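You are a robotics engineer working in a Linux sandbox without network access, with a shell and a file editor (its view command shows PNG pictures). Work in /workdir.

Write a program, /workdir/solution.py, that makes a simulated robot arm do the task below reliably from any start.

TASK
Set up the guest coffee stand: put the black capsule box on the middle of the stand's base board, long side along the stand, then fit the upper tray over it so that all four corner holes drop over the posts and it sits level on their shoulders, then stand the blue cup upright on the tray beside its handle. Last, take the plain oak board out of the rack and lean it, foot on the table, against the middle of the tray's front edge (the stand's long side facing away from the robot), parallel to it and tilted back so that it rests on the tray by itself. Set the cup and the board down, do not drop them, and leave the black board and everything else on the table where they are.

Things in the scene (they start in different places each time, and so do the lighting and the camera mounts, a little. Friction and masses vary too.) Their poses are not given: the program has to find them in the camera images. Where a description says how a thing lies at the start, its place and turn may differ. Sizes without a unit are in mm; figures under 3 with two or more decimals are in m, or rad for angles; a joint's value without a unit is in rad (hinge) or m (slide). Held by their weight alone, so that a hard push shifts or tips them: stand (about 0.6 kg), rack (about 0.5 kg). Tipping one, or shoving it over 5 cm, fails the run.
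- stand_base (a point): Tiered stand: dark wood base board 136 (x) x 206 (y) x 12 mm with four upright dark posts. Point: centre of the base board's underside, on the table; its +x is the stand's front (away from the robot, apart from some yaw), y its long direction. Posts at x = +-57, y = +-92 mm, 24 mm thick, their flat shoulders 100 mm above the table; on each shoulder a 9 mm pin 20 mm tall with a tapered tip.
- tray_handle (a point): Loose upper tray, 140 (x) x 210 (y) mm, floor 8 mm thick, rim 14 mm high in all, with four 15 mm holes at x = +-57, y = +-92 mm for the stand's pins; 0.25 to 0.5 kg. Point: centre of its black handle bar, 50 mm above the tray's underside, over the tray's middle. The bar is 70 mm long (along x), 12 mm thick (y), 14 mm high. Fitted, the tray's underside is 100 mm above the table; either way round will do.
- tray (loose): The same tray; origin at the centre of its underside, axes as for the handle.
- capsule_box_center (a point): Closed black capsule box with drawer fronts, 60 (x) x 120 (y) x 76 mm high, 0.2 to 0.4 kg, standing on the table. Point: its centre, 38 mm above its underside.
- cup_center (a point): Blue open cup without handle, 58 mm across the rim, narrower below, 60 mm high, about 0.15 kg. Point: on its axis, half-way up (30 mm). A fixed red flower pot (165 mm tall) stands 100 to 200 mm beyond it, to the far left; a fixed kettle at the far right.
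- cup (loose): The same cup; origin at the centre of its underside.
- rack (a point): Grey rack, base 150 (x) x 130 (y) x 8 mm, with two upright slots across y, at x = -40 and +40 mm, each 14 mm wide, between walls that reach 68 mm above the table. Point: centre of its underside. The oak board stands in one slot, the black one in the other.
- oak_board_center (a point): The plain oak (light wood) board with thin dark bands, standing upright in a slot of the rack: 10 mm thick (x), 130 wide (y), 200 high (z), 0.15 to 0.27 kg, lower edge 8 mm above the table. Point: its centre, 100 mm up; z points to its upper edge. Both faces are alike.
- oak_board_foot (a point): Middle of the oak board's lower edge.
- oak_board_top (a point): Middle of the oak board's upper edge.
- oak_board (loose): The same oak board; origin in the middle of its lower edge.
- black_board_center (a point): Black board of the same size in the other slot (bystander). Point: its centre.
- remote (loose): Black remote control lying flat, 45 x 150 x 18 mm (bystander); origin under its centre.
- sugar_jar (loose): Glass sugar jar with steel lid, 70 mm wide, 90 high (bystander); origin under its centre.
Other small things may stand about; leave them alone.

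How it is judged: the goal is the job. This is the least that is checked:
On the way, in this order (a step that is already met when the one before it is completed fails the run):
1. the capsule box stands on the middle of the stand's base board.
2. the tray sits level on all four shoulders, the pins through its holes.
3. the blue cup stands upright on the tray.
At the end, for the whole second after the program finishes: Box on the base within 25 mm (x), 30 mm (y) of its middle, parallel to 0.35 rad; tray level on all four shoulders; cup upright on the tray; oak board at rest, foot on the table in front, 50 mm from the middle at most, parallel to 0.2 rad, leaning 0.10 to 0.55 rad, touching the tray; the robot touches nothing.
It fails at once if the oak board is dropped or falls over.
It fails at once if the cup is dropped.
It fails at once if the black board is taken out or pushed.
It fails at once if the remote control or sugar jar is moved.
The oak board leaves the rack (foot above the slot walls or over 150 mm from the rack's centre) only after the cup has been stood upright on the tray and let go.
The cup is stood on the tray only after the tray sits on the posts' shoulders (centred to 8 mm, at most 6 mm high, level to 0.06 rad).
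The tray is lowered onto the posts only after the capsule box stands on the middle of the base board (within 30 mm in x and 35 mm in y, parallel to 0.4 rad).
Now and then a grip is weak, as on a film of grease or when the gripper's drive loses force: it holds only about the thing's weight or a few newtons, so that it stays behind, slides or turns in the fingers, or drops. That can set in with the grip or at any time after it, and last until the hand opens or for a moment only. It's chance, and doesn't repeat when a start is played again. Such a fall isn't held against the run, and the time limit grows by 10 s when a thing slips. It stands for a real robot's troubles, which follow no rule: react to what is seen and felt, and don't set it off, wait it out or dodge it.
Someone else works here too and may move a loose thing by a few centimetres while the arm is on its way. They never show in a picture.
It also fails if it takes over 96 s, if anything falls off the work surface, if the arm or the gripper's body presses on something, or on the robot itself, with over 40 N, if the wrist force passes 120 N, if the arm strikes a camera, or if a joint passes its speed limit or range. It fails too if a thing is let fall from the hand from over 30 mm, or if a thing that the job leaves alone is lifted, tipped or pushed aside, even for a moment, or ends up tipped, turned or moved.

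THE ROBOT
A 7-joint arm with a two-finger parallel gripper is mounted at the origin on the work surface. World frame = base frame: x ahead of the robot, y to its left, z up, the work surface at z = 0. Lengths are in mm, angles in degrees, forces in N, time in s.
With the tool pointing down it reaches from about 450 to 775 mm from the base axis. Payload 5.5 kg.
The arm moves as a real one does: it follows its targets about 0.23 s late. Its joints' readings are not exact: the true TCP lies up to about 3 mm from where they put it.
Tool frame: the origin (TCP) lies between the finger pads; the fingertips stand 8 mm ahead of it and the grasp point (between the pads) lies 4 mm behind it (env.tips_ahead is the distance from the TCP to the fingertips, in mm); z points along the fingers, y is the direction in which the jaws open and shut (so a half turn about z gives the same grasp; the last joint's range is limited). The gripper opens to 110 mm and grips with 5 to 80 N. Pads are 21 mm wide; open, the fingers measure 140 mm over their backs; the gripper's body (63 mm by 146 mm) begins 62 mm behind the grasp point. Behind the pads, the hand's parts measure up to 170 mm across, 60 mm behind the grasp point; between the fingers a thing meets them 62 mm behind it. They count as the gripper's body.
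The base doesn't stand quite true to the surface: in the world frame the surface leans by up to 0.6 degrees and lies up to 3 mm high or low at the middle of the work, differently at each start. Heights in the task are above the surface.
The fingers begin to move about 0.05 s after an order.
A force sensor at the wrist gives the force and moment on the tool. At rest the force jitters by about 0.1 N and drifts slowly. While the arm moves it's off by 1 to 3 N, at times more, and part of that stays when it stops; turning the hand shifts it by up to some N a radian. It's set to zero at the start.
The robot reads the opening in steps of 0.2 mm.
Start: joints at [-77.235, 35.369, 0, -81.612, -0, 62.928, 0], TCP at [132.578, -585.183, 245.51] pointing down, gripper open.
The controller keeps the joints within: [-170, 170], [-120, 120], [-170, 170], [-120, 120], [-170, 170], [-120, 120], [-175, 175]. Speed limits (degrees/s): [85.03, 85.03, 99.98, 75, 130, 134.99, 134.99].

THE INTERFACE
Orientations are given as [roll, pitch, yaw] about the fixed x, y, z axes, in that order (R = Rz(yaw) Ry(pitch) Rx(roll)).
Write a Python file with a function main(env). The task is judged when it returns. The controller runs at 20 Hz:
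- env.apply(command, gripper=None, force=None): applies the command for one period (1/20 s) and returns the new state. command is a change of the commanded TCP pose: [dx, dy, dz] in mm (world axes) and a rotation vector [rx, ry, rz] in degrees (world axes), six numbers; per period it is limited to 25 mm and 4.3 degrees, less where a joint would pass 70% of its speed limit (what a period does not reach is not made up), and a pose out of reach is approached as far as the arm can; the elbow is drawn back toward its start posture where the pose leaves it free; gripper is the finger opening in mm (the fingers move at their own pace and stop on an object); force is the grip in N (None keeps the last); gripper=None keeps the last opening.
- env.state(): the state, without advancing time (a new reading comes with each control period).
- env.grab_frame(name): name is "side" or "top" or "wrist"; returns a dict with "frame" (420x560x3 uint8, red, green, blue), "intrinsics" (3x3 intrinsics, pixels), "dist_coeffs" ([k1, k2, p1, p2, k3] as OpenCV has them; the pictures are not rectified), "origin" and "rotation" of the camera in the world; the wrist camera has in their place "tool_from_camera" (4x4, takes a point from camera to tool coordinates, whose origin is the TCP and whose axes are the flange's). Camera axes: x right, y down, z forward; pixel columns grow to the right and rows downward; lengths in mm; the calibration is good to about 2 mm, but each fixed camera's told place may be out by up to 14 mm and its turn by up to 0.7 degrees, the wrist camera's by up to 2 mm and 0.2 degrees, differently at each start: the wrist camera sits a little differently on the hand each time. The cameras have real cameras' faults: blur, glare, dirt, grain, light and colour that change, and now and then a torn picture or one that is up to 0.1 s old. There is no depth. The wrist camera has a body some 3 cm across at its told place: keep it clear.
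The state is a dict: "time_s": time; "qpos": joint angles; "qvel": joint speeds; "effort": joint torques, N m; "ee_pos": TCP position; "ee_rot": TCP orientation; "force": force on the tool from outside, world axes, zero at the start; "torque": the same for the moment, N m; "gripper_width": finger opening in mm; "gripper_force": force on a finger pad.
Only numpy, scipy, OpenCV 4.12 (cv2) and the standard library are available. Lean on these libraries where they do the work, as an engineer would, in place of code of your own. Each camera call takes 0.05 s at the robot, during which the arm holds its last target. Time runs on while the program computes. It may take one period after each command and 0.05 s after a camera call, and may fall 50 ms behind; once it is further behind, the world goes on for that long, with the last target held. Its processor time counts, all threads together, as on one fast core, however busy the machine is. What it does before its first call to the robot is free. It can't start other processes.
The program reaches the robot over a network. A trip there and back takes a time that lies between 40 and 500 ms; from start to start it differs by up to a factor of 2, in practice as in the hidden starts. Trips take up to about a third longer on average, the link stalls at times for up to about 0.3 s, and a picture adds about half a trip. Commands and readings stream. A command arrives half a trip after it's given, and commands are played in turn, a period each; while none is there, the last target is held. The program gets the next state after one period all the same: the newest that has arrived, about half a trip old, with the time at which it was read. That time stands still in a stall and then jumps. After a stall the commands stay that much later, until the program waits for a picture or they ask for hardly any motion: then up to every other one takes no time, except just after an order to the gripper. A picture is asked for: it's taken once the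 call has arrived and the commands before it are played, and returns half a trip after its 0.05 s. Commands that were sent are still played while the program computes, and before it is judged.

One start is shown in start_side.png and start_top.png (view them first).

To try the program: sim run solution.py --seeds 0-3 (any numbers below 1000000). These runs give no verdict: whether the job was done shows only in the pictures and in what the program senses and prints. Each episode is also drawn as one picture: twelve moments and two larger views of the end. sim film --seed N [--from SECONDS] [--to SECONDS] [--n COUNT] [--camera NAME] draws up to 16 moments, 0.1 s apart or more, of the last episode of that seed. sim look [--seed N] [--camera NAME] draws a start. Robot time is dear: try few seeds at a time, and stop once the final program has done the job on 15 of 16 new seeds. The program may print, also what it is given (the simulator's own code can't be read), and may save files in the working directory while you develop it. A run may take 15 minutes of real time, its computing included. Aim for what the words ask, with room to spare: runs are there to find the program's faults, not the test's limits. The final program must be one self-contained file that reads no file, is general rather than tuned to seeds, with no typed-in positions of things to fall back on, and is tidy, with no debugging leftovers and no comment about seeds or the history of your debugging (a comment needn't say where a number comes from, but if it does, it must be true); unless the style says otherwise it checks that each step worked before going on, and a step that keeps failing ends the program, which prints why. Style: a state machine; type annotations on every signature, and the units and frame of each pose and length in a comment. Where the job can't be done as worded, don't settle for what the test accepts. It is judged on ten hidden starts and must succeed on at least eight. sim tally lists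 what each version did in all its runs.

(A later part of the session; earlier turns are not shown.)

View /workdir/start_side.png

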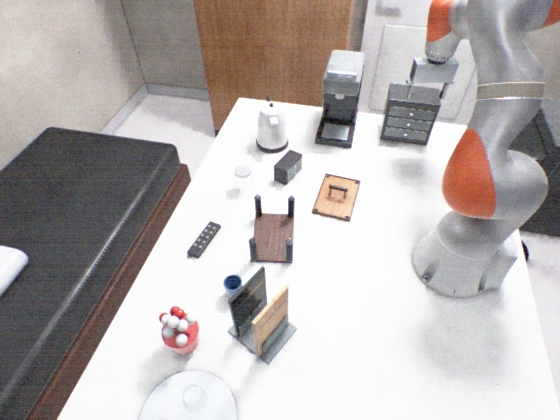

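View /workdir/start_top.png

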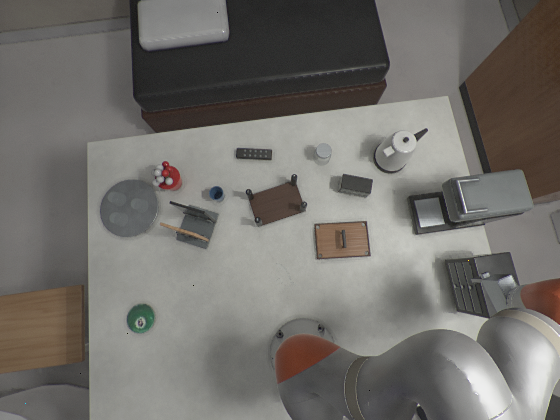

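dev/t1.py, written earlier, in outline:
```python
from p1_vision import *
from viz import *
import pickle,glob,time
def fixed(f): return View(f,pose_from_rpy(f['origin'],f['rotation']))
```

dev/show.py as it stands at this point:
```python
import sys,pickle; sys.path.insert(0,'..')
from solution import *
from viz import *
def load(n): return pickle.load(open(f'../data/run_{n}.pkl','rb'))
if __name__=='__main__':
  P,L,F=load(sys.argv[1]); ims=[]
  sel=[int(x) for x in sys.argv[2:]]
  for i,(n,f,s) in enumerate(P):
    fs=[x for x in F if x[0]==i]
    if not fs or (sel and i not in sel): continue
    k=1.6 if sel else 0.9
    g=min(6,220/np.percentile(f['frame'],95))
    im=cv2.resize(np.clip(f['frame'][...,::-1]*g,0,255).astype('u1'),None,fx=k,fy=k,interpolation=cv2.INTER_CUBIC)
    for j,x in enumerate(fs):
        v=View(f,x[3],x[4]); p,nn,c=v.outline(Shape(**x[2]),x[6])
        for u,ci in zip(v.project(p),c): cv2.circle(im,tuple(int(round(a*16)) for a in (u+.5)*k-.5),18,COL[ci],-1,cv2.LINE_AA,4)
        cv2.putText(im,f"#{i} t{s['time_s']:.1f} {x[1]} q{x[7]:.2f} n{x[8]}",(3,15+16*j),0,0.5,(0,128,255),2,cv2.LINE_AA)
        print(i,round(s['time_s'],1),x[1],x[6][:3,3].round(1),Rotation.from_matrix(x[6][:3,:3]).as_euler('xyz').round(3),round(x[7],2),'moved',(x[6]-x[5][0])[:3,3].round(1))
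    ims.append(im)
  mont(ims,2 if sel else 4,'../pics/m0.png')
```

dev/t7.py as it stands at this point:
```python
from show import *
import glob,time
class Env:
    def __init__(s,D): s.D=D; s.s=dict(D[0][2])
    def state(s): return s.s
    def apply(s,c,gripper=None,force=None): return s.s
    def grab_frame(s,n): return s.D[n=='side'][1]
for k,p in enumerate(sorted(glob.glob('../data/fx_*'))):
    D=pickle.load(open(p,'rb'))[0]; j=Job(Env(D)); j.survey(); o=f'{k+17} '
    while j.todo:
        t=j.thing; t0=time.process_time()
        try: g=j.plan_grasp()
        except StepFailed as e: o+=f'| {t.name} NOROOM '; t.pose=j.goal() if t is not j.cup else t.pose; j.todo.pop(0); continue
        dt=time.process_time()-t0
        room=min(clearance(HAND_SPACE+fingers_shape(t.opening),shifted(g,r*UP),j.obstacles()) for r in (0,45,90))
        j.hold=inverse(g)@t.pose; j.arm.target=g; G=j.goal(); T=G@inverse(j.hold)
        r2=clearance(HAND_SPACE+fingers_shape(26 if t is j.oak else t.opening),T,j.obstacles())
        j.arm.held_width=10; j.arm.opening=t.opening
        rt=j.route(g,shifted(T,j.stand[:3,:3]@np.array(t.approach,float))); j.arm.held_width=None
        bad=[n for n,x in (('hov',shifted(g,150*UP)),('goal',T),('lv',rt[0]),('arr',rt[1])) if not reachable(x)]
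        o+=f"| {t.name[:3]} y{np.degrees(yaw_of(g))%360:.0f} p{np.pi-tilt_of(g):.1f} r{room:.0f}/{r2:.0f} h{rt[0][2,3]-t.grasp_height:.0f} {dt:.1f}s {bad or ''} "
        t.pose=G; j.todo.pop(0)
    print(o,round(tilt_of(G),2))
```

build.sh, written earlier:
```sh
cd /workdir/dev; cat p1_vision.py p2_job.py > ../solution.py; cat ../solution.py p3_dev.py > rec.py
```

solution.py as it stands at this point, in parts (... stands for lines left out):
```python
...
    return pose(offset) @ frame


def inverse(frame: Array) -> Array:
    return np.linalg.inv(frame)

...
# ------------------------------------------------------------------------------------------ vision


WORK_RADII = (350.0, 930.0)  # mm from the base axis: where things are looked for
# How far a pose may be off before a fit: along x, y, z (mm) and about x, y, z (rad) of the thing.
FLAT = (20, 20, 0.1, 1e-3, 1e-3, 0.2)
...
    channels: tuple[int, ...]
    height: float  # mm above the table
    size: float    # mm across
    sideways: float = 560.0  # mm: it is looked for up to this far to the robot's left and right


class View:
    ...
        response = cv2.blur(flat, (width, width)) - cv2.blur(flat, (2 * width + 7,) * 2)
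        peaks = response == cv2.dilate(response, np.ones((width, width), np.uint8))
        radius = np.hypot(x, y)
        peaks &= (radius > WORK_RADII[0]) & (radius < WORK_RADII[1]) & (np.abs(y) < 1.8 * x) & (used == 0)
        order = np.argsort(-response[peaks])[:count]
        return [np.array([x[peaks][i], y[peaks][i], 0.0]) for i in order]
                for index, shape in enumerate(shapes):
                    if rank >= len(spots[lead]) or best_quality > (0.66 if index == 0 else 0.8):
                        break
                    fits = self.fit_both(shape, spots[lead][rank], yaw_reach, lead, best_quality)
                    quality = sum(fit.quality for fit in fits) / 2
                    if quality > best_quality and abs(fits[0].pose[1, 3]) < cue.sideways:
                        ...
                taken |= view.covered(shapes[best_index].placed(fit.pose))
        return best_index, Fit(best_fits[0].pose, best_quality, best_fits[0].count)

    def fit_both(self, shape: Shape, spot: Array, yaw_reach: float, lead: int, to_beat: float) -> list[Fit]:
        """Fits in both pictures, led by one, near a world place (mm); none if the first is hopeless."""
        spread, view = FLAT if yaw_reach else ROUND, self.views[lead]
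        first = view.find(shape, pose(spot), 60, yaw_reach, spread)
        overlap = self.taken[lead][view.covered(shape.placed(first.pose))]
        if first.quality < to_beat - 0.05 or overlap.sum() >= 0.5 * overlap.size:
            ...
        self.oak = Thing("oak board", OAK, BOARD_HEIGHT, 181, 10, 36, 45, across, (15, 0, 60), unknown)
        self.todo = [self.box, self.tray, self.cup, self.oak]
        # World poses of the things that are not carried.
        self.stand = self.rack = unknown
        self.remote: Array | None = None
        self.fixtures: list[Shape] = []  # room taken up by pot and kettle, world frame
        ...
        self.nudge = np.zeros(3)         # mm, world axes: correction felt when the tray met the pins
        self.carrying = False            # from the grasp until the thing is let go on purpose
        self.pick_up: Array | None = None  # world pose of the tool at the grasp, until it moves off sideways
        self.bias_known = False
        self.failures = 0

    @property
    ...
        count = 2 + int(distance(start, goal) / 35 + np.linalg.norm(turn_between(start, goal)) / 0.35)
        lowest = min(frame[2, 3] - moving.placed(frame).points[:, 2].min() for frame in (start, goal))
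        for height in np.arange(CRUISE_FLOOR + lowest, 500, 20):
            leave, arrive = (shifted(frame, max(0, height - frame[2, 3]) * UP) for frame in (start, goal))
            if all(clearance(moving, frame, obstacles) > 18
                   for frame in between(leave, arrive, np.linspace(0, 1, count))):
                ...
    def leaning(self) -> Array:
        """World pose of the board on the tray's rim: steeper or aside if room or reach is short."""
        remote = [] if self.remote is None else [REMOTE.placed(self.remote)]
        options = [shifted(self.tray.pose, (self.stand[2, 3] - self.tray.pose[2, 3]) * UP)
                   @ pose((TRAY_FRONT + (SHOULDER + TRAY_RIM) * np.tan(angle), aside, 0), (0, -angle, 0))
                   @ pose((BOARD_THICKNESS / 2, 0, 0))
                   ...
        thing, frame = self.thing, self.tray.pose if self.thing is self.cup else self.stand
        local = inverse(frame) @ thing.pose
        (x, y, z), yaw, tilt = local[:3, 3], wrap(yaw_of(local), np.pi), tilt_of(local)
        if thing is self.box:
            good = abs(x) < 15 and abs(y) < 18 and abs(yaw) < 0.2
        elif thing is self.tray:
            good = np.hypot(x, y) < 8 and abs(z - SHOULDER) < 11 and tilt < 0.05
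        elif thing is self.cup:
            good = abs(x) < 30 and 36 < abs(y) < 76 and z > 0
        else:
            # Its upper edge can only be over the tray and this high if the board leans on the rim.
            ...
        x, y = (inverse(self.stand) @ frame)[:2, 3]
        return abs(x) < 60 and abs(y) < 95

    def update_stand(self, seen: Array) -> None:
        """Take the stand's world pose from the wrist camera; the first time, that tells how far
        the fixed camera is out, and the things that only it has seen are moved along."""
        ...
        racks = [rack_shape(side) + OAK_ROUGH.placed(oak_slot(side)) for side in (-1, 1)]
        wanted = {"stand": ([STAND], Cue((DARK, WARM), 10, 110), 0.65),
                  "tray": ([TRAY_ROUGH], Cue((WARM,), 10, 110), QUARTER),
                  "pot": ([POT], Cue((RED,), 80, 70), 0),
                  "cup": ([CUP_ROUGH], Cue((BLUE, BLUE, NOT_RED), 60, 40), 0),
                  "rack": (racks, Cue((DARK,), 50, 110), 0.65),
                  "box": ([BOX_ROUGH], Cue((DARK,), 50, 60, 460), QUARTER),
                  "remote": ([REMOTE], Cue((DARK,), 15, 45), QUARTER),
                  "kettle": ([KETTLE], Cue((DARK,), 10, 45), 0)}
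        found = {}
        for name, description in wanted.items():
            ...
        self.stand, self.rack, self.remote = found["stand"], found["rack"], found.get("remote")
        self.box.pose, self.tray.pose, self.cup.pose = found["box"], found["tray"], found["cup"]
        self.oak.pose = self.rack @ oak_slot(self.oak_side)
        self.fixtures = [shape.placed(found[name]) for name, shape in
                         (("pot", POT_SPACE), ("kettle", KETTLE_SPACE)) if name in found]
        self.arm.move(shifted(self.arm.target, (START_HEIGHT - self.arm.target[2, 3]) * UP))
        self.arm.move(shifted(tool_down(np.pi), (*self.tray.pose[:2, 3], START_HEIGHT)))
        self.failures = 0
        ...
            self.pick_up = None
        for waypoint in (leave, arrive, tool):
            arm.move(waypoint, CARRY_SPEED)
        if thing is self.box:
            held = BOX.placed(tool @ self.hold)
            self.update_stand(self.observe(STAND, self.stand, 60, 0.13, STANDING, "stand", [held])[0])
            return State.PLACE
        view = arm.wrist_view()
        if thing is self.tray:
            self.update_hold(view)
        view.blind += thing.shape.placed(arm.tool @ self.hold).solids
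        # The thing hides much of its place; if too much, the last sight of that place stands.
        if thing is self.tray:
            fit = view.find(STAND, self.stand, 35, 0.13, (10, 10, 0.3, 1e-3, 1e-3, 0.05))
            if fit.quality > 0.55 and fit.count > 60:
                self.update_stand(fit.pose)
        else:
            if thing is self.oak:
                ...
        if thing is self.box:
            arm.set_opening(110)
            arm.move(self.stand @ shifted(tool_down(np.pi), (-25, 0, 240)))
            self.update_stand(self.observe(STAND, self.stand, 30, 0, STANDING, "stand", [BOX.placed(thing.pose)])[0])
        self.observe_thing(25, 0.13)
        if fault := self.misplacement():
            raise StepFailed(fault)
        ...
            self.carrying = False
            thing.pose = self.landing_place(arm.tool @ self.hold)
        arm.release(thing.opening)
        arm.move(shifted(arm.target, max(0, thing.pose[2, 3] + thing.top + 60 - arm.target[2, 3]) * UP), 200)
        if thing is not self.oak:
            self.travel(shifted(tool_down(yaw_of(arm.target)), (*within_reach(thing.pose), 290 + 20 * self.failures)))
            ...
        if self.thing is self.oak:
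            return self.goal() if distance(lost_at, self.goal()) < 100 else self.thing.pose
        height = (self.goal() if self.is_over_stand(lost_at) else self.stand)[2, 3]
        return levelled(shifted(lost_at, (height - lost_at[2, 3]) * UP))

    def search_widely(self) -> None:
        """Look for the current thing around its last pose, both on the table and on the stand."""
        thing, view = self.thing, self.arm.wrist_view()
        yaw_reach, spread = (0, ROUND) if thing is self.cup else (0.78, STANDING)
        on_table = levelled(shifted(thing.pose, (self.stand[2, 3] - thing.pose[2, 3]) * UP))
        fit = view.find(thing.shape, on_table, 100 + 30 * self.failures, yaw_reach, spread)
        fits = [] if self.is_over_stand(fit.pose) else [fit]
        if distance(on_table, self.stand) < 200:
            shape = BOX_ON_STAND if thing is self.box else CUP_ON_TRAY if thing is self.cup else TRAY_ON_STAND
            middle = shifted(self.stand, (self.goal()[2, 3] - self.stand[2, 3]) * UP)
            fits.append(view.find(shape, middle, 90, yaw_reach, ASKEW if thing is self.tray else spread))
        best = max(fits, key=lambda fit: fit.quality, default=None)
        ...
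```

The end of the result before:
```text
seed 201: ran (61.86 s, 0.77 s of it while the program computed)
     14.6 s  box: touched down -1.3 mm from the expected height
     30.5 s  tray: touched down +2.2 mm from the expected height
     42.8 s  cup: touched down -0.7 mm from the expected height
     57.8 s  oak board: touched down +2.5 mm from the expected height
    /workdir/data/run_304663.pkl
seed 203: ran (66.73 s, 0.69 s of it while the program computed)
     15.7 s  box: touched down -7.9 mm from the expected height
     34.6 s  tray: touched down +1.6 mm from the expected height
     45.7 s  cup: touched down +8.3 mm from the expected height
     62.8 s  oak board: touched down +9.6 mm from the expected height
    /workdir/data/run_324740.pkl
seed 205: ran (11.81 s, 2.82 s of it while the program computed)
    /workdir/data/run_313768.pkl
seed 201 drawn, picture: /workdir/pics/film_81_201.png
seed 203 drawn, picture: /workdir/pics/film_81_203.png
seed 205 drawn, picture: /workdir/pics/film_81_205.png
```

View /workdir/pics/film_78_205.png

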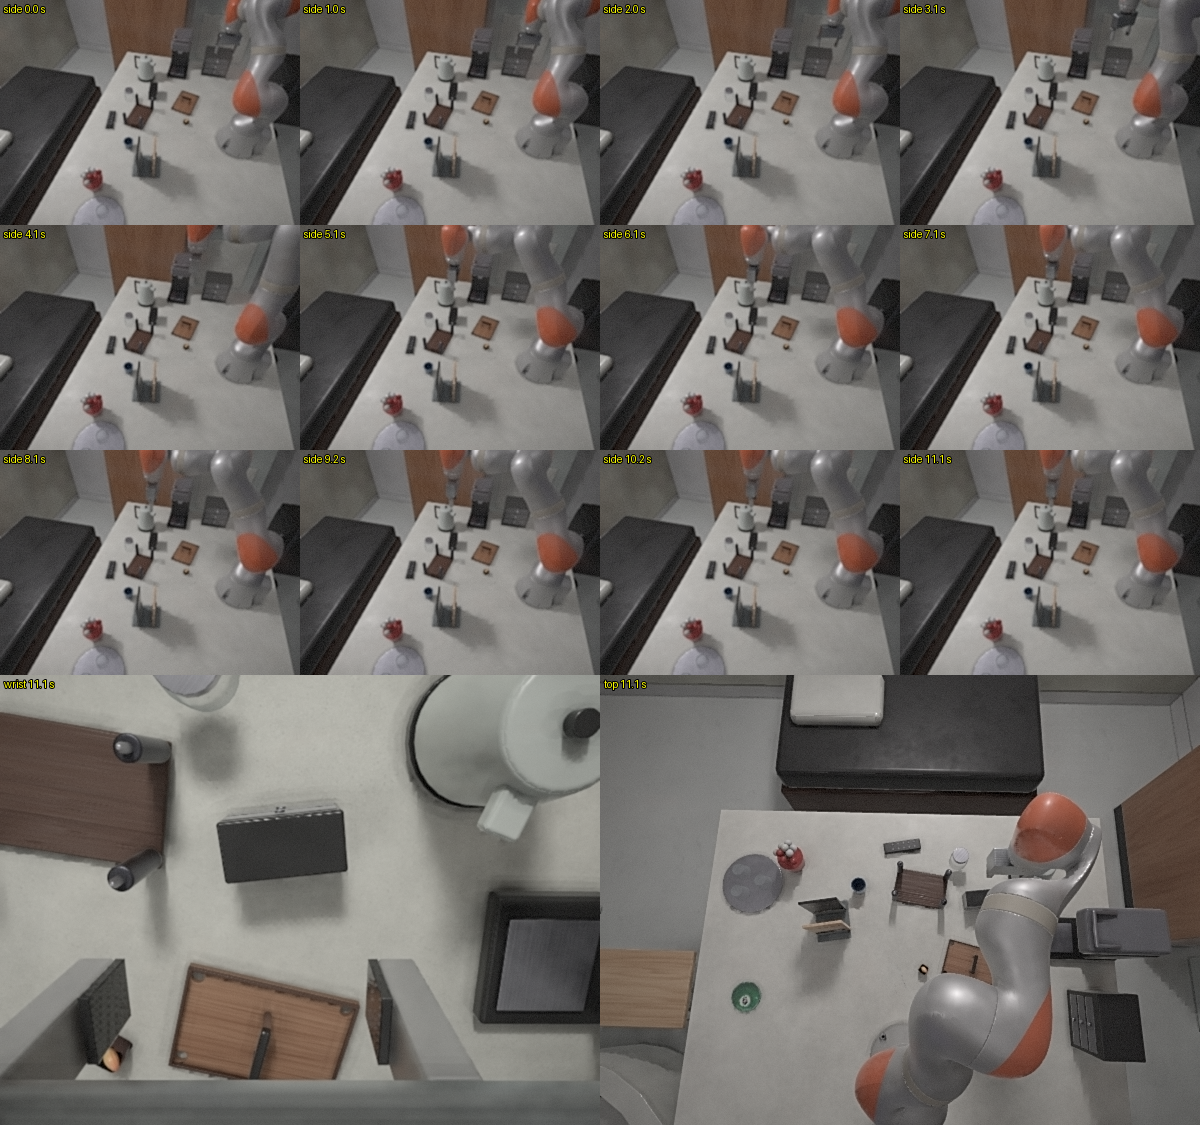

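```bash
cd /workdir/dev; cat > t12.py <<'E'
from t1 import *
P,L,F=pickle.load(open('../data/run_313768.pkl','rb'))
top,side=fixed(P[0][1]),fixed(P[1][1]); r=survey(top,side)
print(' | '.join(f'{k} {f.pose[0,3]:.0f},{f.pose[1,3]:.0f},{yaw_of(f.pose):.2f} q{f.quality:.2f}' for k,(s,f) in r.items()))
mont([draw(P[i][1]['frame'],v,[(s,f.pose,k) for k,(s,f) in r.items()],2,P[i][1]) for i,v in enumerate((top,side))],2,'../pics/m1.png')
E
python3 t12.py; python3 show.py 304663 | grep -v "HELD\|REM"; echo;  python3 show.py 324740| grep -v "HELD\|REM"
```

View /workdir/pics/m1.png

View /workdir/pics/m0.png

```text
stand 636,-47,-0.15 q0.71 | tray 344,-247,-0.24 q0.87 | pot 734,466,-0.00 q0.56 | cup 632,195,0.00 q0.80 | rack 496,295,0.18 q0.73 | box 590,-274,0.17 q0.71 | rem 812,31,0.19 q0.71 | ket 554,-282,-0.00 q0.53
2 5.2 BOX [ 578.2 -271.8   -2.5] [ 0.    -0.    -0.179] 0.74 moved [  6.2 -12.2  -2.5]
3 6.6 BOX [ 577.9 -272.9   -5.7] [ 0.001 -0.    -0.179] 0.9 moved [-0.3 -1.1 -3.2]
4 11.6 STAND [568.  134.5  -2.2] [ 0.006 -0.     0.035] 0.6 moved [ 3.2 -4.9 -2.2]
5 18.0 STAND [570.4 133.8  -5.3] [ 0.004 -0.007  0.034] 0.78 moved [ 2.4 -0.7 -3.1]
6 18.2 BOX_ON_STAND [571.3 134.9  10.3] [ 0.    -0.002  0.047] 0.66 moved [3.2 0.4 0.4]
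7 20.6 TRAY [ 369.6 -370.5   -7.5] [ 0.001 -0.002  0.017] 0.7 moved [ 2.6 -9.5 -5.3]
8 22.1 TRAY [ 369.  -369.9   -7.7] [ 0.006 -0.007  0.015] 0.81 moved [-0.6  0.6 -0.2]
9 27.3 STAND [569.6 133.7  -5.3] [ 0.    -0.     0.033] 0.69 moved [-0.8 -0.1  0. ]
10 32.3 TRAY_ON_STAND [570.  134.6  97.9] [ 0.012 -0.006  0.032] 0.9 moved [0.4 0.9 3.2]
11 35.0 CUP [594.2 331.9  -2.1] [-0. -0.  0.] 0.78 moved [-1.8 -0.7  0.1]
12 36.3 CUP [597.4 333.8  -1.7] [ 0. -0. -0.] 0.73 moved [3.2 1.9 0.4]
13 40.5 TRAY_ON_STAND [568.3 132.2  97.7] [0.    0.    0.031] 0.92 moved [-1.7 -2.4 -0.2]
14 44.6 CUP_ON_TRAY [567.7 188.1 106.4] [ 0.    -0.     0.294] 0.87 moved [-0.5 -2.4  0.5]
15 48.0 RACK [379.6 293.9  -2.2] [ 0.    0.   -0.24] 0.7 moved [-0.7  6.5 -0. ]
15 48.0 OAK [338.1 291.7   5.7] [ 0.     0.    -0.234] 0.91 moved [ -2.7 -11.7  -0.2]
16 49.4 RACK [378.9 288.2  -3.2] [ 0.    -0.    -0.237] 0.71 moved [-0.7 -5.7 -1. ]
16 49.4 OAK [338.3 291.5   5.1] [ 0.     0.    -0.238] 0.92 moved [-1.7 -6.1  0.3]
17 55.7 TRAY_ON_STAND [570.5 136.1  97.9] [-0.     0.     0.033] 0.61 moved [ 0.5  1.6 -0.1]
18 60.4 OAK [670.4 138.9  -4.3] [ 0.001 -0.241  0.031] 0.59 moved [-4.  -0.7 -0.3]

2 5.5 BOX [ 621.  -157.2   -1.8] [ 0.002  0.    -0.23 ] 0.88 moved [  5.  -19.   -1.8]
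3 6.8 BOX [ 609.9 -138.4   -2.7] [-0.001 -0.001 -0.229] 0.81 moved [-11.1  18.9  -0.9]
4 7.8 BOX [ 6.105e+02 -1.384e+02 -2.000e-01] [ 0.001  0.    -0.234] 0.9 moved [ 0.5 -0.   2.5]
5 12.4 STAND [441.3  12.5   6.6] [-0.001 -0.004 -0.134] 0.53 moved [  8.8 -17.7   6.6]
6 18.8 STAND [439.3  11.6  -2.5] [ 0.001 -0.006 -0.145] 0.73 moved [-2.  -1.  -9.1]
7 19.0 BOX_ON_STAND [444.1  11.4  16. ] [-0.    -0.003 -0.12 ] 0.63 moved [ 2.8 -1.2 -2.6]
8 20.8 TRAY [ 389.7 -229.2   -1.3] [-0.001 -0.002 -0.045] 0.72 moved [-3.6 -2.5 -7.9]
9 22.0 TRAY [ 389.1 -229.4   -0.9] [ 0.001 -0.005 -0.047] 0.8 moved [-0.6 -0.1  0.4]
10 25.9 TRAY [ 3.941e+02 -2.293e+02 -2.000e-01] [-0.001  0.    -0.046] 0.64 moved [5.  0.  0.8]
11 27.1 TRAY [ 389.2 -229.4   -1.2] [ 0.002 -0.005 -0.045] 0.79 moved [-4.9 -0.1 -1. ]
12 31.5 STAND [438.6  10.9  -2.5] [ 0.     0.    -0.144] 0.64 moved [-0.7 -0.6  0. ]
13 36.3 TRAY_ON_STAND [438.7  12.1 100. ] [ 0.004 -0.007 -0.141] 0.91 moved [0.1 1.2 2.5]
14 38.3 CUP [585.9 247.3   6.8] [-0.  0.  0.] 0.8 moved [0.2 0.7 0.3]
15 39.5 CUP [586.5 248.3   7.6] [-0.  0. -0.] 0.92 moved [0.7 0.9 0.8]
16 44.1 TRAY_ON_STAND [436.9  12.8  99.9] [-0.    -0.    -0.144] 0.93 moved [-1.8  0.7 -0.2]
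17 47.3 CUP_ON_TRAY [444.7  63.7 107.9] [ 0.    -0.     0.383] 0.93 moved [-1.8 -3.8 -0.1]
18 49.4 RACK [489.2 425.9   5.8] [ 0.   -0.   -0.02] 0.53 moved [-2.5  3.5 -0.8]
18 49.4 OAK [449.4 425.2  13.7] [ 0.     0.    -0.009] 0.83 moved [ 0.2 -1.5 -0.1]
19 50.4 RACK [490.4 417.9   5.9] [-0.    -0.    -0.002] 0.49 moved [ 1.2 -8.   0.1]
19 50.4 OAK [450.  419.5  13.8] [-0.   -0.   -0.01] 0.85 moved [-0.4  1.5 -0.1]
20 54.6 RACK [489.9 420.5   5.5] [ 0.    -0.    -0.005] 0.53 moved [-0.5  2.7 -0.4]
20 54.6 OAK [449.7 419.4  13.4] [ 0.    -0.    -0.007] 0.84 moved [-0.2 -1.3 -0. ]
21 55.6 RACK [490.7 418.8   5.2] [-0.    -0.    -0.006] 0.53 moved [ 0.8 -1.8 -0.2]
21 55.6 OAK [450.4 419.1  13. ] [-0.    -0.    -0.011] 0.85 moved [-0.4  0.  -0.2]
22 61.4 TRAY_ON_STAND [438.5  13.7  99.8] [-0.     0.    -0.143] 0.65 moved [-0.1  1.6 -0.3]
23 65.3 OAK [541.7  -3.5  -1.3] [-0.001 -0.247 -0.139] 0.57 moved [ 0.3 -2.5 -0.1]
```

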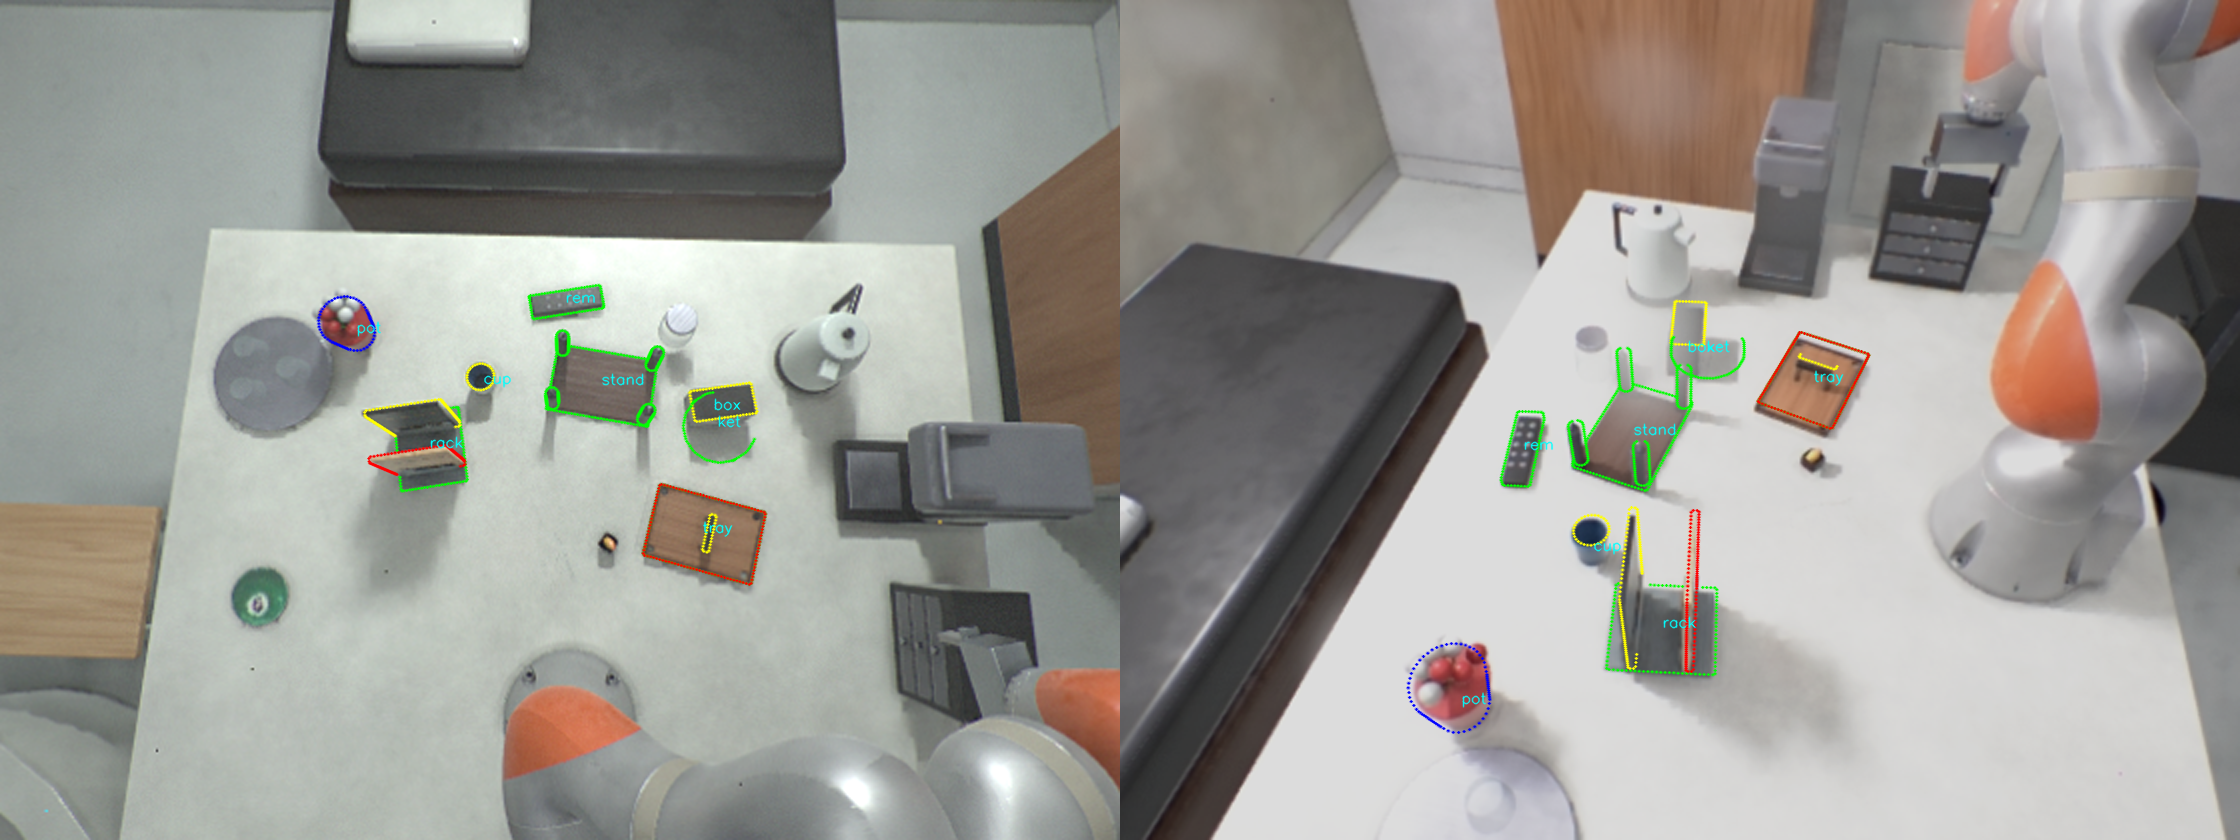

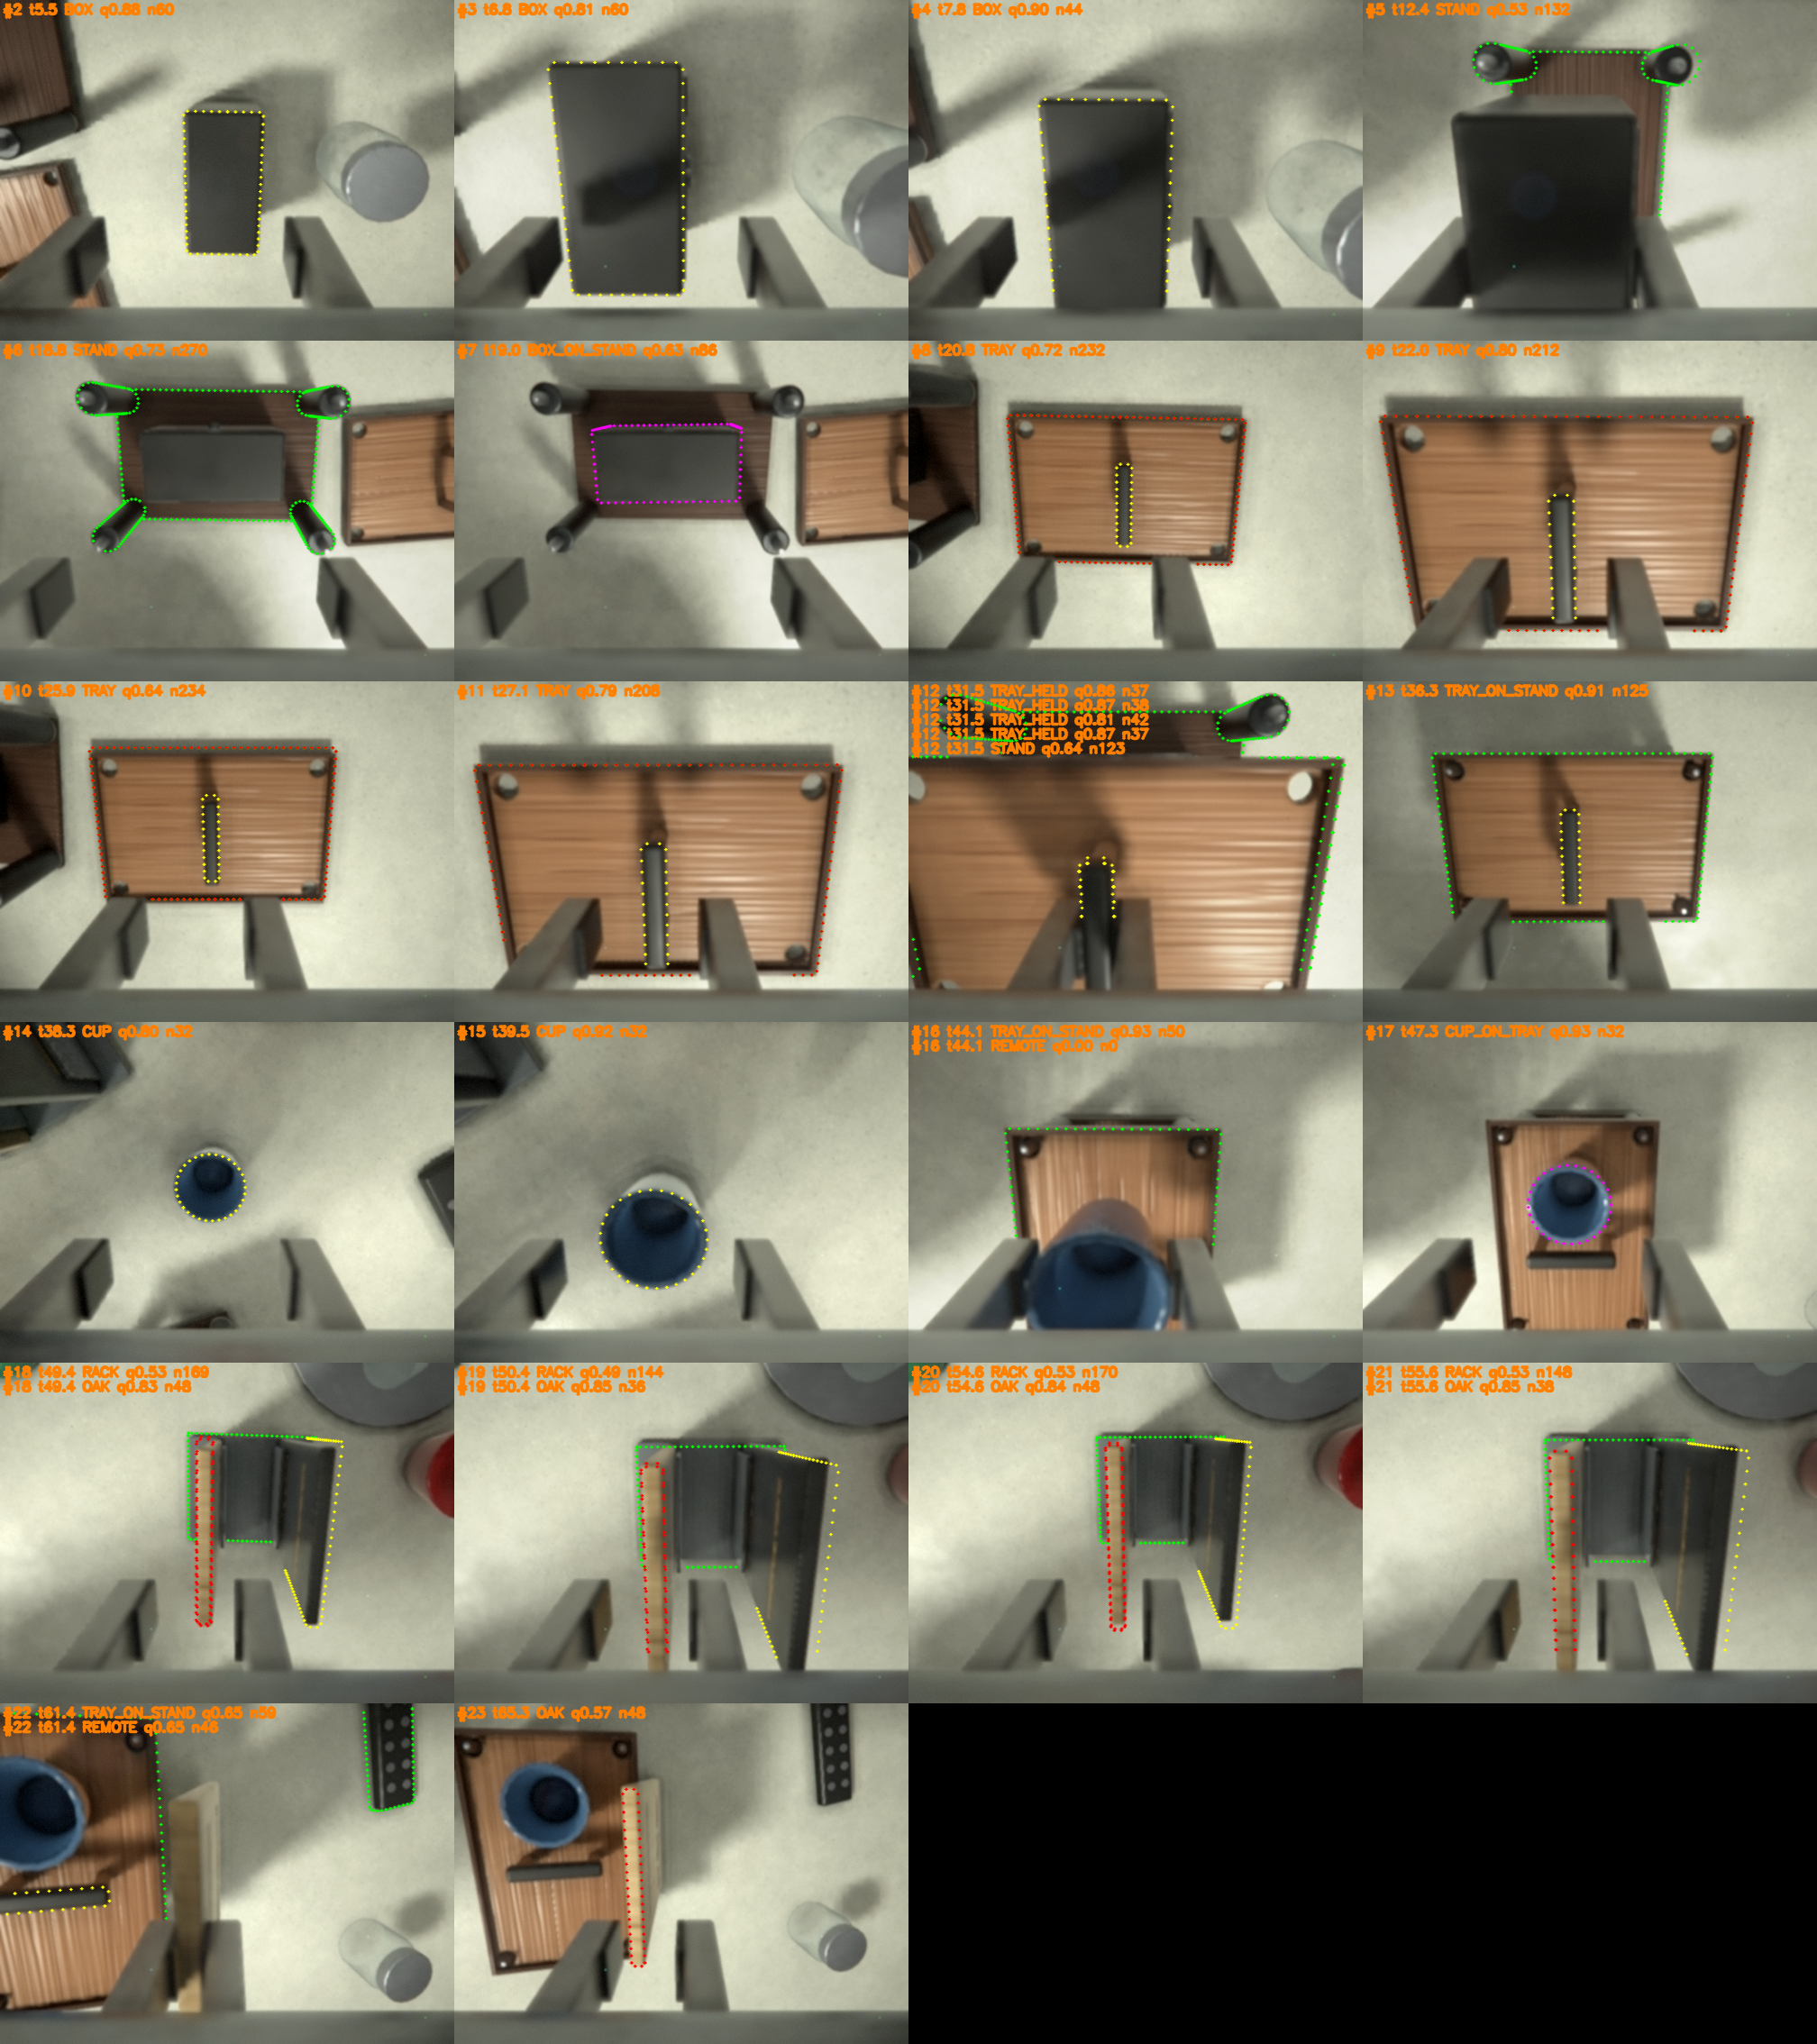

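```bash
cd /workdir/dev; python3 - <<'E'
s=open('p1_vision.py').read()
s=s.replace("    sideways: float = 560.0  # mm: it is looked for up to this far to the robot's left and right\n",
"""    sideways: float = 560.0  # mm: it is looked for up to this far to the robot's left and right,
    nearest: float = 350.0   # mm: and no nearer than this to the base axis
    reach: float = 60.0      # mm: how far its origin may be from the middle of the patch
""")
s=s.replace("WORK_RADII = (350.0, 930.0)  # mm from the base axis: where things are looked for","FARTHEST = 930.0  # mm from the base axis: how far out things are looked for")
s=s.replace("(radius > WORK_RADII[0]) & (radius < WORK_RADII[1])","(radius > cue.nearest) & (radius < FARTHEST)")
s=s.replace("self.fit_both(shape, spots[lead][rank], yaw_reach, lead, best_quality)","self.fit_both(shape, spots[lead][rank], cue.reach, yaw_reach, lead, best_quality)")
s=s.replace("def fit_both(self, shape: Shape, spot: Array, yaw_reach: float, lead: int, to_beat: float) -> list[Fit]:","def fit_both(self, shape: Shape, spot: Array, reach: float, yaw_reach: float, lead: int,\n                 to_beat: float) -> list[Fit]:")
s=s.replace("pose(spot), 60, yaw_reach","pose(spot), reach, yaw_reach")
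open('p1_vision.py','w').write(s)
s=open('p2_job.py').read()
s=s.replace('Cue((DARK,), 10, 45), 0)}','Cue((DARK,), 10, 45, nearest=690, reach=85), 0)}').replace("Cue((RED,), 80, 70)","Cue((RED,), 80, 70, nearest=690)").replace("Cue((DARK,), 50, 60, 460)","Cue((DARK,), 50, 60, sideways=460)")
s=s.replace('''        self.fixtures = [shape.placed(found[name]) for name, shape in
                         (("pot", POT_SPACE), ("kettle", KETTLE_SPACE)) if name in found]
''','''        self.surveyed_stand = self.stand
        # A fixture that seems to stand on the box or the cup has been mistaken.
        self.fixtures = [shape.placed(found[name]) for name, shape in (("pot", POT_SPACE), ("kettle", KETTLE_SPACE))
                         if name in found and min(apart(found[name], found[near]) for near in ("box", "cup")) > 70]
''')
a=s.index("    def update_stand"); b=s.index("    # States")
s=s[:a]+'''    def correct_survey(self) -> None:
        """Shift what only the fixed cameras have seen by as much as they were out about the stand."""
        bias = pose((self.stand - self.surveyed_stand)[:3, 3] * (1, 1, 0))
        self.rack, self.fixtures = bias @ self.rack, [shape.placed(bias) for shape in self.fixtures]
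        self.remote = None if self.remote is None else bias @ self.remote
        for thing in self.todo[1:]:
            thing.pose = bias @ thing.pose

    def correct_heights(self) -> None:
        """Take the table's height from the fitted tray, which the wrist camera measures best."""
        table = self.tray.pose[2, 3] - SHOULDER  # mm, world frame
        self.stand, self.rack, self.cup.pose = (at_height(frame, table)
                                                for frame in (self.stand, self.rack, self.cup.pose))
        self.oak.pose = self.rack @ oak_slot(self.oak_side)

'''+s[b:]
s=s.replace('''            self.update_stand(self.observe(STAND, self.stand, 60, 0.13, STANDING, "stand", [held])[0])
''','''            guess = at_height(self.stand, min(thing.pose[2, 3], 6))  # the table's height where the box stood
            self.stand = levelled(self.observe(STAND, guess, 60, 0.13, FLAT, "stand", [held])[0])
''')
s=s.replace("self.update_stand(fit.pose)","self.stand = levelled(fit.pose)")
s=s.replace('''            self.update_stand(self.observe(STAND, self.stand, 30, 0, STANDING, "stand", [BOX.placed(thing.pose)])[0])
''','''            seen, _ = self.observe(STAND, self.stand, 30, 0, STANDING, "stand", [BOX.placed(thing.pose)])
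            self.stand = levelled(seen)
''')
s=s.replace('''        if thing is self.tray:
            thing.pose = levelled(thing.pose)
''','''        if thing is self.box:
            self.correct_survey()
        elif thing is self.tray:
            thing.pose = levelled(thing.pose)
            self.correct_heights()
''')
s=s.replace("        self.bias_known = False\n","").replace("self.stand = self.rack = unknown","self.stand = self.surveyed_stand = self.rack = unknown")
s=s.replace("shifted(self.tray.pose, (self.stand[2, 3] - self.tray.pose[2, 3]) * UP)","shifted(self.tray.pose, -SHOULDER * UP)")
s=s.replace("shifted(self.arm.target, (START_HEIGHT - self.arm.target[2, 3]) * UP)","at_height(self.arm.target, START_HEIGHT)")
s=s.replace("shifted(lost_at, (height - lost_at[2, 3]) * UP)","at_height(lost_at, height)").replace("shifted(thing.pose, (self.stand[2, 3] - thing.pose[2, 3]) * UP)","at_height(thing.pose, self.stand[2, 3])").replace("shifted(self.stand, (self.goal()[2, 3] - self.stand[2, 3]) * UP)","at_height(self.stand, self.goal()[2, 3])")
s=s.replace("shifted(frame, max(0, height - frame[2, 3]) * UP)","at_height(frame, max(height, frame[2, 3]))").replace("shifted(arm.target, max(0, thing.pose[2, 3] + thing.top + 60 - arm.target[2, 3]) * UP)","at_height(arm.target, max(arm.target[2, 3], thing.pose[2, 3] + thing.top + 60))")
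s=s.replace('''            guess = at_height(self.stand, min(thing.pose[2, 3], 6))  # the table's height where the box stood
''','''            # Half hidden, the stand tells its height poorly; where the box stood tells it better.
            guess = self.stand if self.is_over_stand(thing.pose) else at_height(self.stand, thing.pose[2, 3])
''')
open('p2_job.py','w').write(s)
s=open('p1_vision.py').read()
s=s.replace('''def inverse(''','''def at_height(frame: Array, height: float) -> Array:
    """The world pose moved straight up or down to a height (mm)."""
    return shifted(frame, (height - frame[2, 3]) * UP)


def inverse(''')
open('p1_vision.py','w').write(s)
E
sh build.sh; awk 'length>120' ../solution.py; cat > t13.py <<'E'
from show import *
import glob,time,solution
from t7 import Env
E
sed -i 's/^for k,p in enumerate(sorted(glob.glob(.*/for k,p in enumerate(sorted(glob.glob("..\/data\/fx_*"))+sorted(glob.glob("..\/data\/run_*"))):/; s/j.survey(); o=f.{k+17} ./j.survey(); o=f"{k+17} {[s.points.mean(0)[:2].round().astype(int).tolist() for s in j.fixtures]} "/' t7.py; export OMP_NUM_THREADS=1 OPENBLAS_NUM_THREADS=1; python3 t7.py | sed 's/ [0-9].[0-9]s / /g; s/ p0.0//g'
```

```text
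17 [[737, 413], [673, -533]] | box y262 r60/47 h135  | tra y197 r60/46 h115  | cup y285 r21/20 h115  | oak y253 r35/8 h233   0.19
18 [[695, 466], [680, -451]] | box y279 r60/47 h135  | tra y184 r60/46 h135  | cup y105 r19/20 h115  | oak y260 r35/4 h151   0.25
19 [[711, 418], [702, -501]] | box y272 r42/41 h135  | tra y183 r60/46 h135  | cup y345 r20/20 h135  | oak y281 r35/4 h191   0.25
20 [[703, 440], [696, -448]] | box y285 r49/47 h135  | tra y182 r60/46 h135  | cup y240 r45/20 h115  | oak y293 r35/4 h231   0.25
21 [[754, 423], [734, -433]] | box y259 r60/47 h135  | tra y170 r60/46 h135  | cup y255 r22/20 h135  | oak y285 r35/4 h231   0.25
22 [[723, 460], [742, -493]] | box y277 r20/35 h135  | tra y191 r60/46 h135  | cup y240 r49/20 h115  | oak y283 r35/4 h151   0.25
23 [[726, 435], [733, -486]] | box y252 r33/47 h135  | tra y166 r60/46 h135  | cup y195 r37/20 h115  | oak y258 r35/4 h231   0.25
24 [[728, 447], [681, -424]] | box y293 r22/35 h135  | tra y166 r60/46 h135 ['arr'] | cup y240 r60/20 h115  | oak y272 r35/6 h152   0.22
25 [[710, 413], [726, -473]] | box y287 r60/47 h135  | tra y190 r60/46 h135  | cup y240 r23/20 h115  | oak y253 r35/4 h151   0.25
26 [[707, 455], [698, -508]] | box y279 r49/47 h135  | tra y168 r60/46 h135  | cup y240 r26/20 h115  | oak y290 r35/7 h233   0.19
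27 [[712, 463], [681, -491]] | box y267 r60/47 h135  | tra y170 r60/46 h135  | cup y240 r37/20 h115  | oak y266 r35/4 h111   0.25
28 [[708, 419], [737, -418]] | box y277 r33/47 h135  | tra y197 r60/46 h135  | cup y270 r10/20 h135  | oak y261 r35/4 h191   0.25
29 [[699, 437], [743, -450]] | box y77 p0.2 r7/18 h135  | tra y177 r60/46 h135  | cup y270 r19/20 h115  | oak y284 r35/4 h151   0.25
30 [[685, 411], [728, -499]] | box y267 r33/47 h135  | tra y167 r60/46 h135  | cup y240 r41/20 h115  | oak y279 r35/4 h151   0.25
31 [[703, 418], [752, -493]] | box y301 r60/47 h135  | tra y169 r60/46 h135  | cup y210 r23/20 h115  | oak y270 r35/4 h191   0.25
32 [[757, 454], [683, -496]] | box y285 r52/47 h135  | tra y186 r60/46 h135  | cup y240 r34/20 h115  | oak y267 r35/4 h231   0.25
33 [[697, 430], [663, -494]] | box y273 r47/47 h135  | tra y194 r60/46 h135 ['arr'] | cup y240 r23/20 h215  | oak y273 r35/4 h151   0.25
34 [[713, 450], [696, -497]] | box y257 r25/47 h135  | tra y181 r60/46 h135  | cup y240 r37/20 h115  | oak y264 r35/4 h231   0.25
35 [[704, 412], [730, -472]] | box y260 p0.2 r13/18 h135  | tra y194 r60/46 h135  | cup y240 r55/20 h115  | oak y250 r35/4 h231   0.25
36 [[719, 427], [670, -519]] | box y244 r25/47 h135  | tra y193 r60/46 h135  | cup y270 r23/20 h115  | oak y283 r35/7 h193   0.19
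37 [[763, 413], [740, -470]] | box y234 r42/47 h135  | tra y180 r60/46 h135  | cup y240 r43/20 h115  | oak y275 r35/4 h151   0.25
38 [[741, 419], [726, -459]] | box y270 r49/47 h135  | tra y165 r60/46 h135  | cup y240 r60/20 h115  | oak y258 r35/4 h231   0.25
39 [[728, 405], [644, -471]] | box y268 r49/47 h135  | tra y174 r60/46 h135  | cup y180 r21/20 h115  | oak y253 r35/4 h191   0.25
40 [[752, 388], [726, -470]] | box y287 r60/47 h135  | tra y171 r60/46 h135  | cup y60 r24/20 h115  | oak y262 r35/4 h191   0.25
41 [[746, 449], [735, -445]] | box y275 r60/47 h135  | tra y175 r60/46 h115  | cup y225 r21/20 h115  | oak y273 r35/4 h151   0.25
42 [[726, 455], [675, -500]] | box y289 r37/47 h135  | tra y172 r60/46 h135  | cup y240 r24/20 h135  | oak y257 r35/4 h191   0.25
43 [[684, 410], [693, -457]] | box y297 r49/47 h135  | tra y190 r60/46 h135  | cup y225 r18/20 h115  | oak y270 r35/4 h151   0.25
44 [[716, 433], [661, -462]] | box y293 r39/47 h135  | tra y184 r60/46 h135  | cup y195 r21/20 h115  | oak y268 r35/4 h191   0.25
45 [[753, 426], [704, -511]] | box y281 r40/47 h135  | tra y189 r60/46 h135  | cup y240 r27/20 h115  | oak y258 r35/8 h193   0.19
46 [[758, 435], [684, -499]] | box y296 r49/47 h135  | tra y184 r60/46 h135  | cup y240 r34/20 h115  | oak y264 r35/4 h231   0.25
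47 [[721, 452], [699, -468]] | box y281 r49/47 h135  | tra y181 r60/46 h135  | cup y15 r21/20 h235  | oak y252 r35/4 h191   0.25
48 [[743, 489], [725, -425]] | box y289 r49/47 h135  | tra y192 r60/46 h135  | cup y120 r21/20 h115  | oak y245 r35/4 h191   0.25
49 [[711, 444], [703, -480]] | box y272 r60/47 h115  | tra y182 r60/46 h135  | cup y270 r24/20 h115  | oak y267 r35/4 h231   0.25
50 [[713, 457], [657, -476]] | box y272 r60/47 h135  | tra y196 r60/46 h115  | cup y270 r19/20 h115  | oak y259 r35/4 h231   0.25
51 [[722, 478], [706, -457]] | box y293 r43/47 h135  | tra y188 r60/46 h135  | cup y240 r21/20 h135  | oak y283 r35/4 h191   0.25
52 [[696, 406], [688, -456]] | box y274 r54/47 h135  | tra y163 r60/46 h135  | cup y255 r35/20 h115  | oak y254 r35/4 h231   0.25
53 [[698, 420], [745, -472]] | box y289 r49/47 h135  | tra y187 r60/46 h115  | cup y240 r58/20 h115  | oak y283 r35/4 h151   0.25
54 [[717, 438], [734, -480]] | box y288 r49/47 h135  | tra y168 r60/46 h135  | cup y240 r29/20 h115  | oak y277 r35/4 h191   0.25
55 [[727, 451], [687, -495]] | box y269 r49/47 h135  | tra y195 r60/46 h135  | cup y270 r35/20 h115  | oak y258 r35/4 h191   0.25
56 [[757, 442], [771, -496]] | box y274 r60/47 h135  | tra y175 r60/46 h115  | cup y225 r19/20 h135  | oak y268 r35/7 h233   0.19
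57 [[694, 411], [742, -485]] | box y266 r60/47 h135  | tra y187 r60/46 h135  | cup y15 r22/20 h115  | oak y276 r35/4 h191   0.25
58 [[716, 461], [728, -491]] | box y281 r49/47 h135  | tra y168 r60/46 h135  | cup y195 r32/20 h115  | oak y263 r35/4 h231   0.25
59 [[712, 459], [726, -435]] | box y277 r48/47 h135  | tra y196 r60/46 h135  | cup y240 r32/20 h115  | oak y274 r35/4 h191   0.25
60 [[695, 414], [695, -494]] | box y236 r33/47 h135  | tra y197 r60/46 h135  | cup y240 r54/20 h115  | oak y259 r35/4 h231   0.25
61 [[730, 447], [672, -497]] | box y285 r42/47 h135  | tra y168 r60/46 h135  | cup y240 r34/20 h115  | oak y269 r35/4 h191   0.25
62 [[761, 427], [741, -509]] | box y296 r33/47 h135  | tra y175 r60/46 h135  | cup y240 r33/20 h115  | oak y273 r35/4 h231   0.25
63 [[728, 447], [681, -424]] | box y293 r22/35 h135  | tra y166 r60/46 h135 ['arr'] | cup y240 r60/20 h115  | oak y272 r35/6 h152   0.22
64 [[727, 421], [704, -505]] | box y240 r23/47 h135  | tra y165 r60/46 h135  | cup y240 r60/20 h115  | oak y262 r35/4 h231   0.25
65 [[699, 414], [691, -455]] | box y257 r60/47 h135  | tra y183 r60/46 h135  | cup y15 r22/20 h115  | oak y283 r35/4 h151   0.25
66 [[711, 418], [702, -501]] | box y272 r42/41 h135  | tra y183 r60/46 h135  | cup y345 r20/20 h135  | oak y281 r35/4 h191   0.25
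67 [[747, 466], [665, -410]] | box y98 p0.2 r18/18 h135  | tra y186 r60/46 h115  | cup y240 r35/20 h115  | oak y277 r35/4 h191   0.25
68 [[696, 435], [697, -438]] | box y261 r53/47 h115  | tra y181 r60/46 h135  | cup y75 r31/20 h115  | oak y256 r35/4 h231   0.25
69 [[708, 419], [737, -418]] | box y277 r33/47 h135  | tra y197 r60/46 h135  | cup y270 r10/20 h135  | oak y261 r35/4 h191   0.25
70 [[734, 466], [695, -470]] | box y280 r51/47 h135  | tra y166 r60/46 h135  | cup y285 r30/20 h115  | oak y280 r35/4 h231   0.25
71 [[704, 412], [730, -472]] | box y260 p0.2 r13/18 h135  | tra y194 r60/46 h135  | cup y240 r55/20 h115  | oak y250 r35/4 h231   0.25
72 [[695, 466], [680, -451]] | box y279 r60/47 h135  | tra y184 r60/46 h135  | cup y105 r19/20 h115  | oak y260 r35/4 h151   0.25
73 [[714, 485], [687, -450]] | box y258 r53/47 h135  | tra y178 r51/46 h135 ['arr'] | cup y240 r35/20 h115  | oak y271 r35/4 h151   0.25
74 [[692, 409], [662, -480]] | box y256 r45/47 h135  | tra y194 r51/46 h135  | cup y240 r60/20 h115  | oak y260 r35/4 h231   0.25
75 [[743, 489], [725, -425]] | box y289 r49/47 h135  | tra y192 r60/46 h135  | cup y120 r21/20 h115  | oak y245 r35/4 h191   0.25
76 [[699, 437], [743, -450]] | box y77 p0.2 r7/18 h135  | tra y177 r60/46 h135  | cup y270 r19/20 h115  | oak y284 r35/4 h151   0.25
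77 [[713, 450], [696, -497]] | box y257 r25/47 h135  | tra y181 r60/46 h135  | cup y240 r37/20 h115  | oak y264 r35/4 h231   0.25
```

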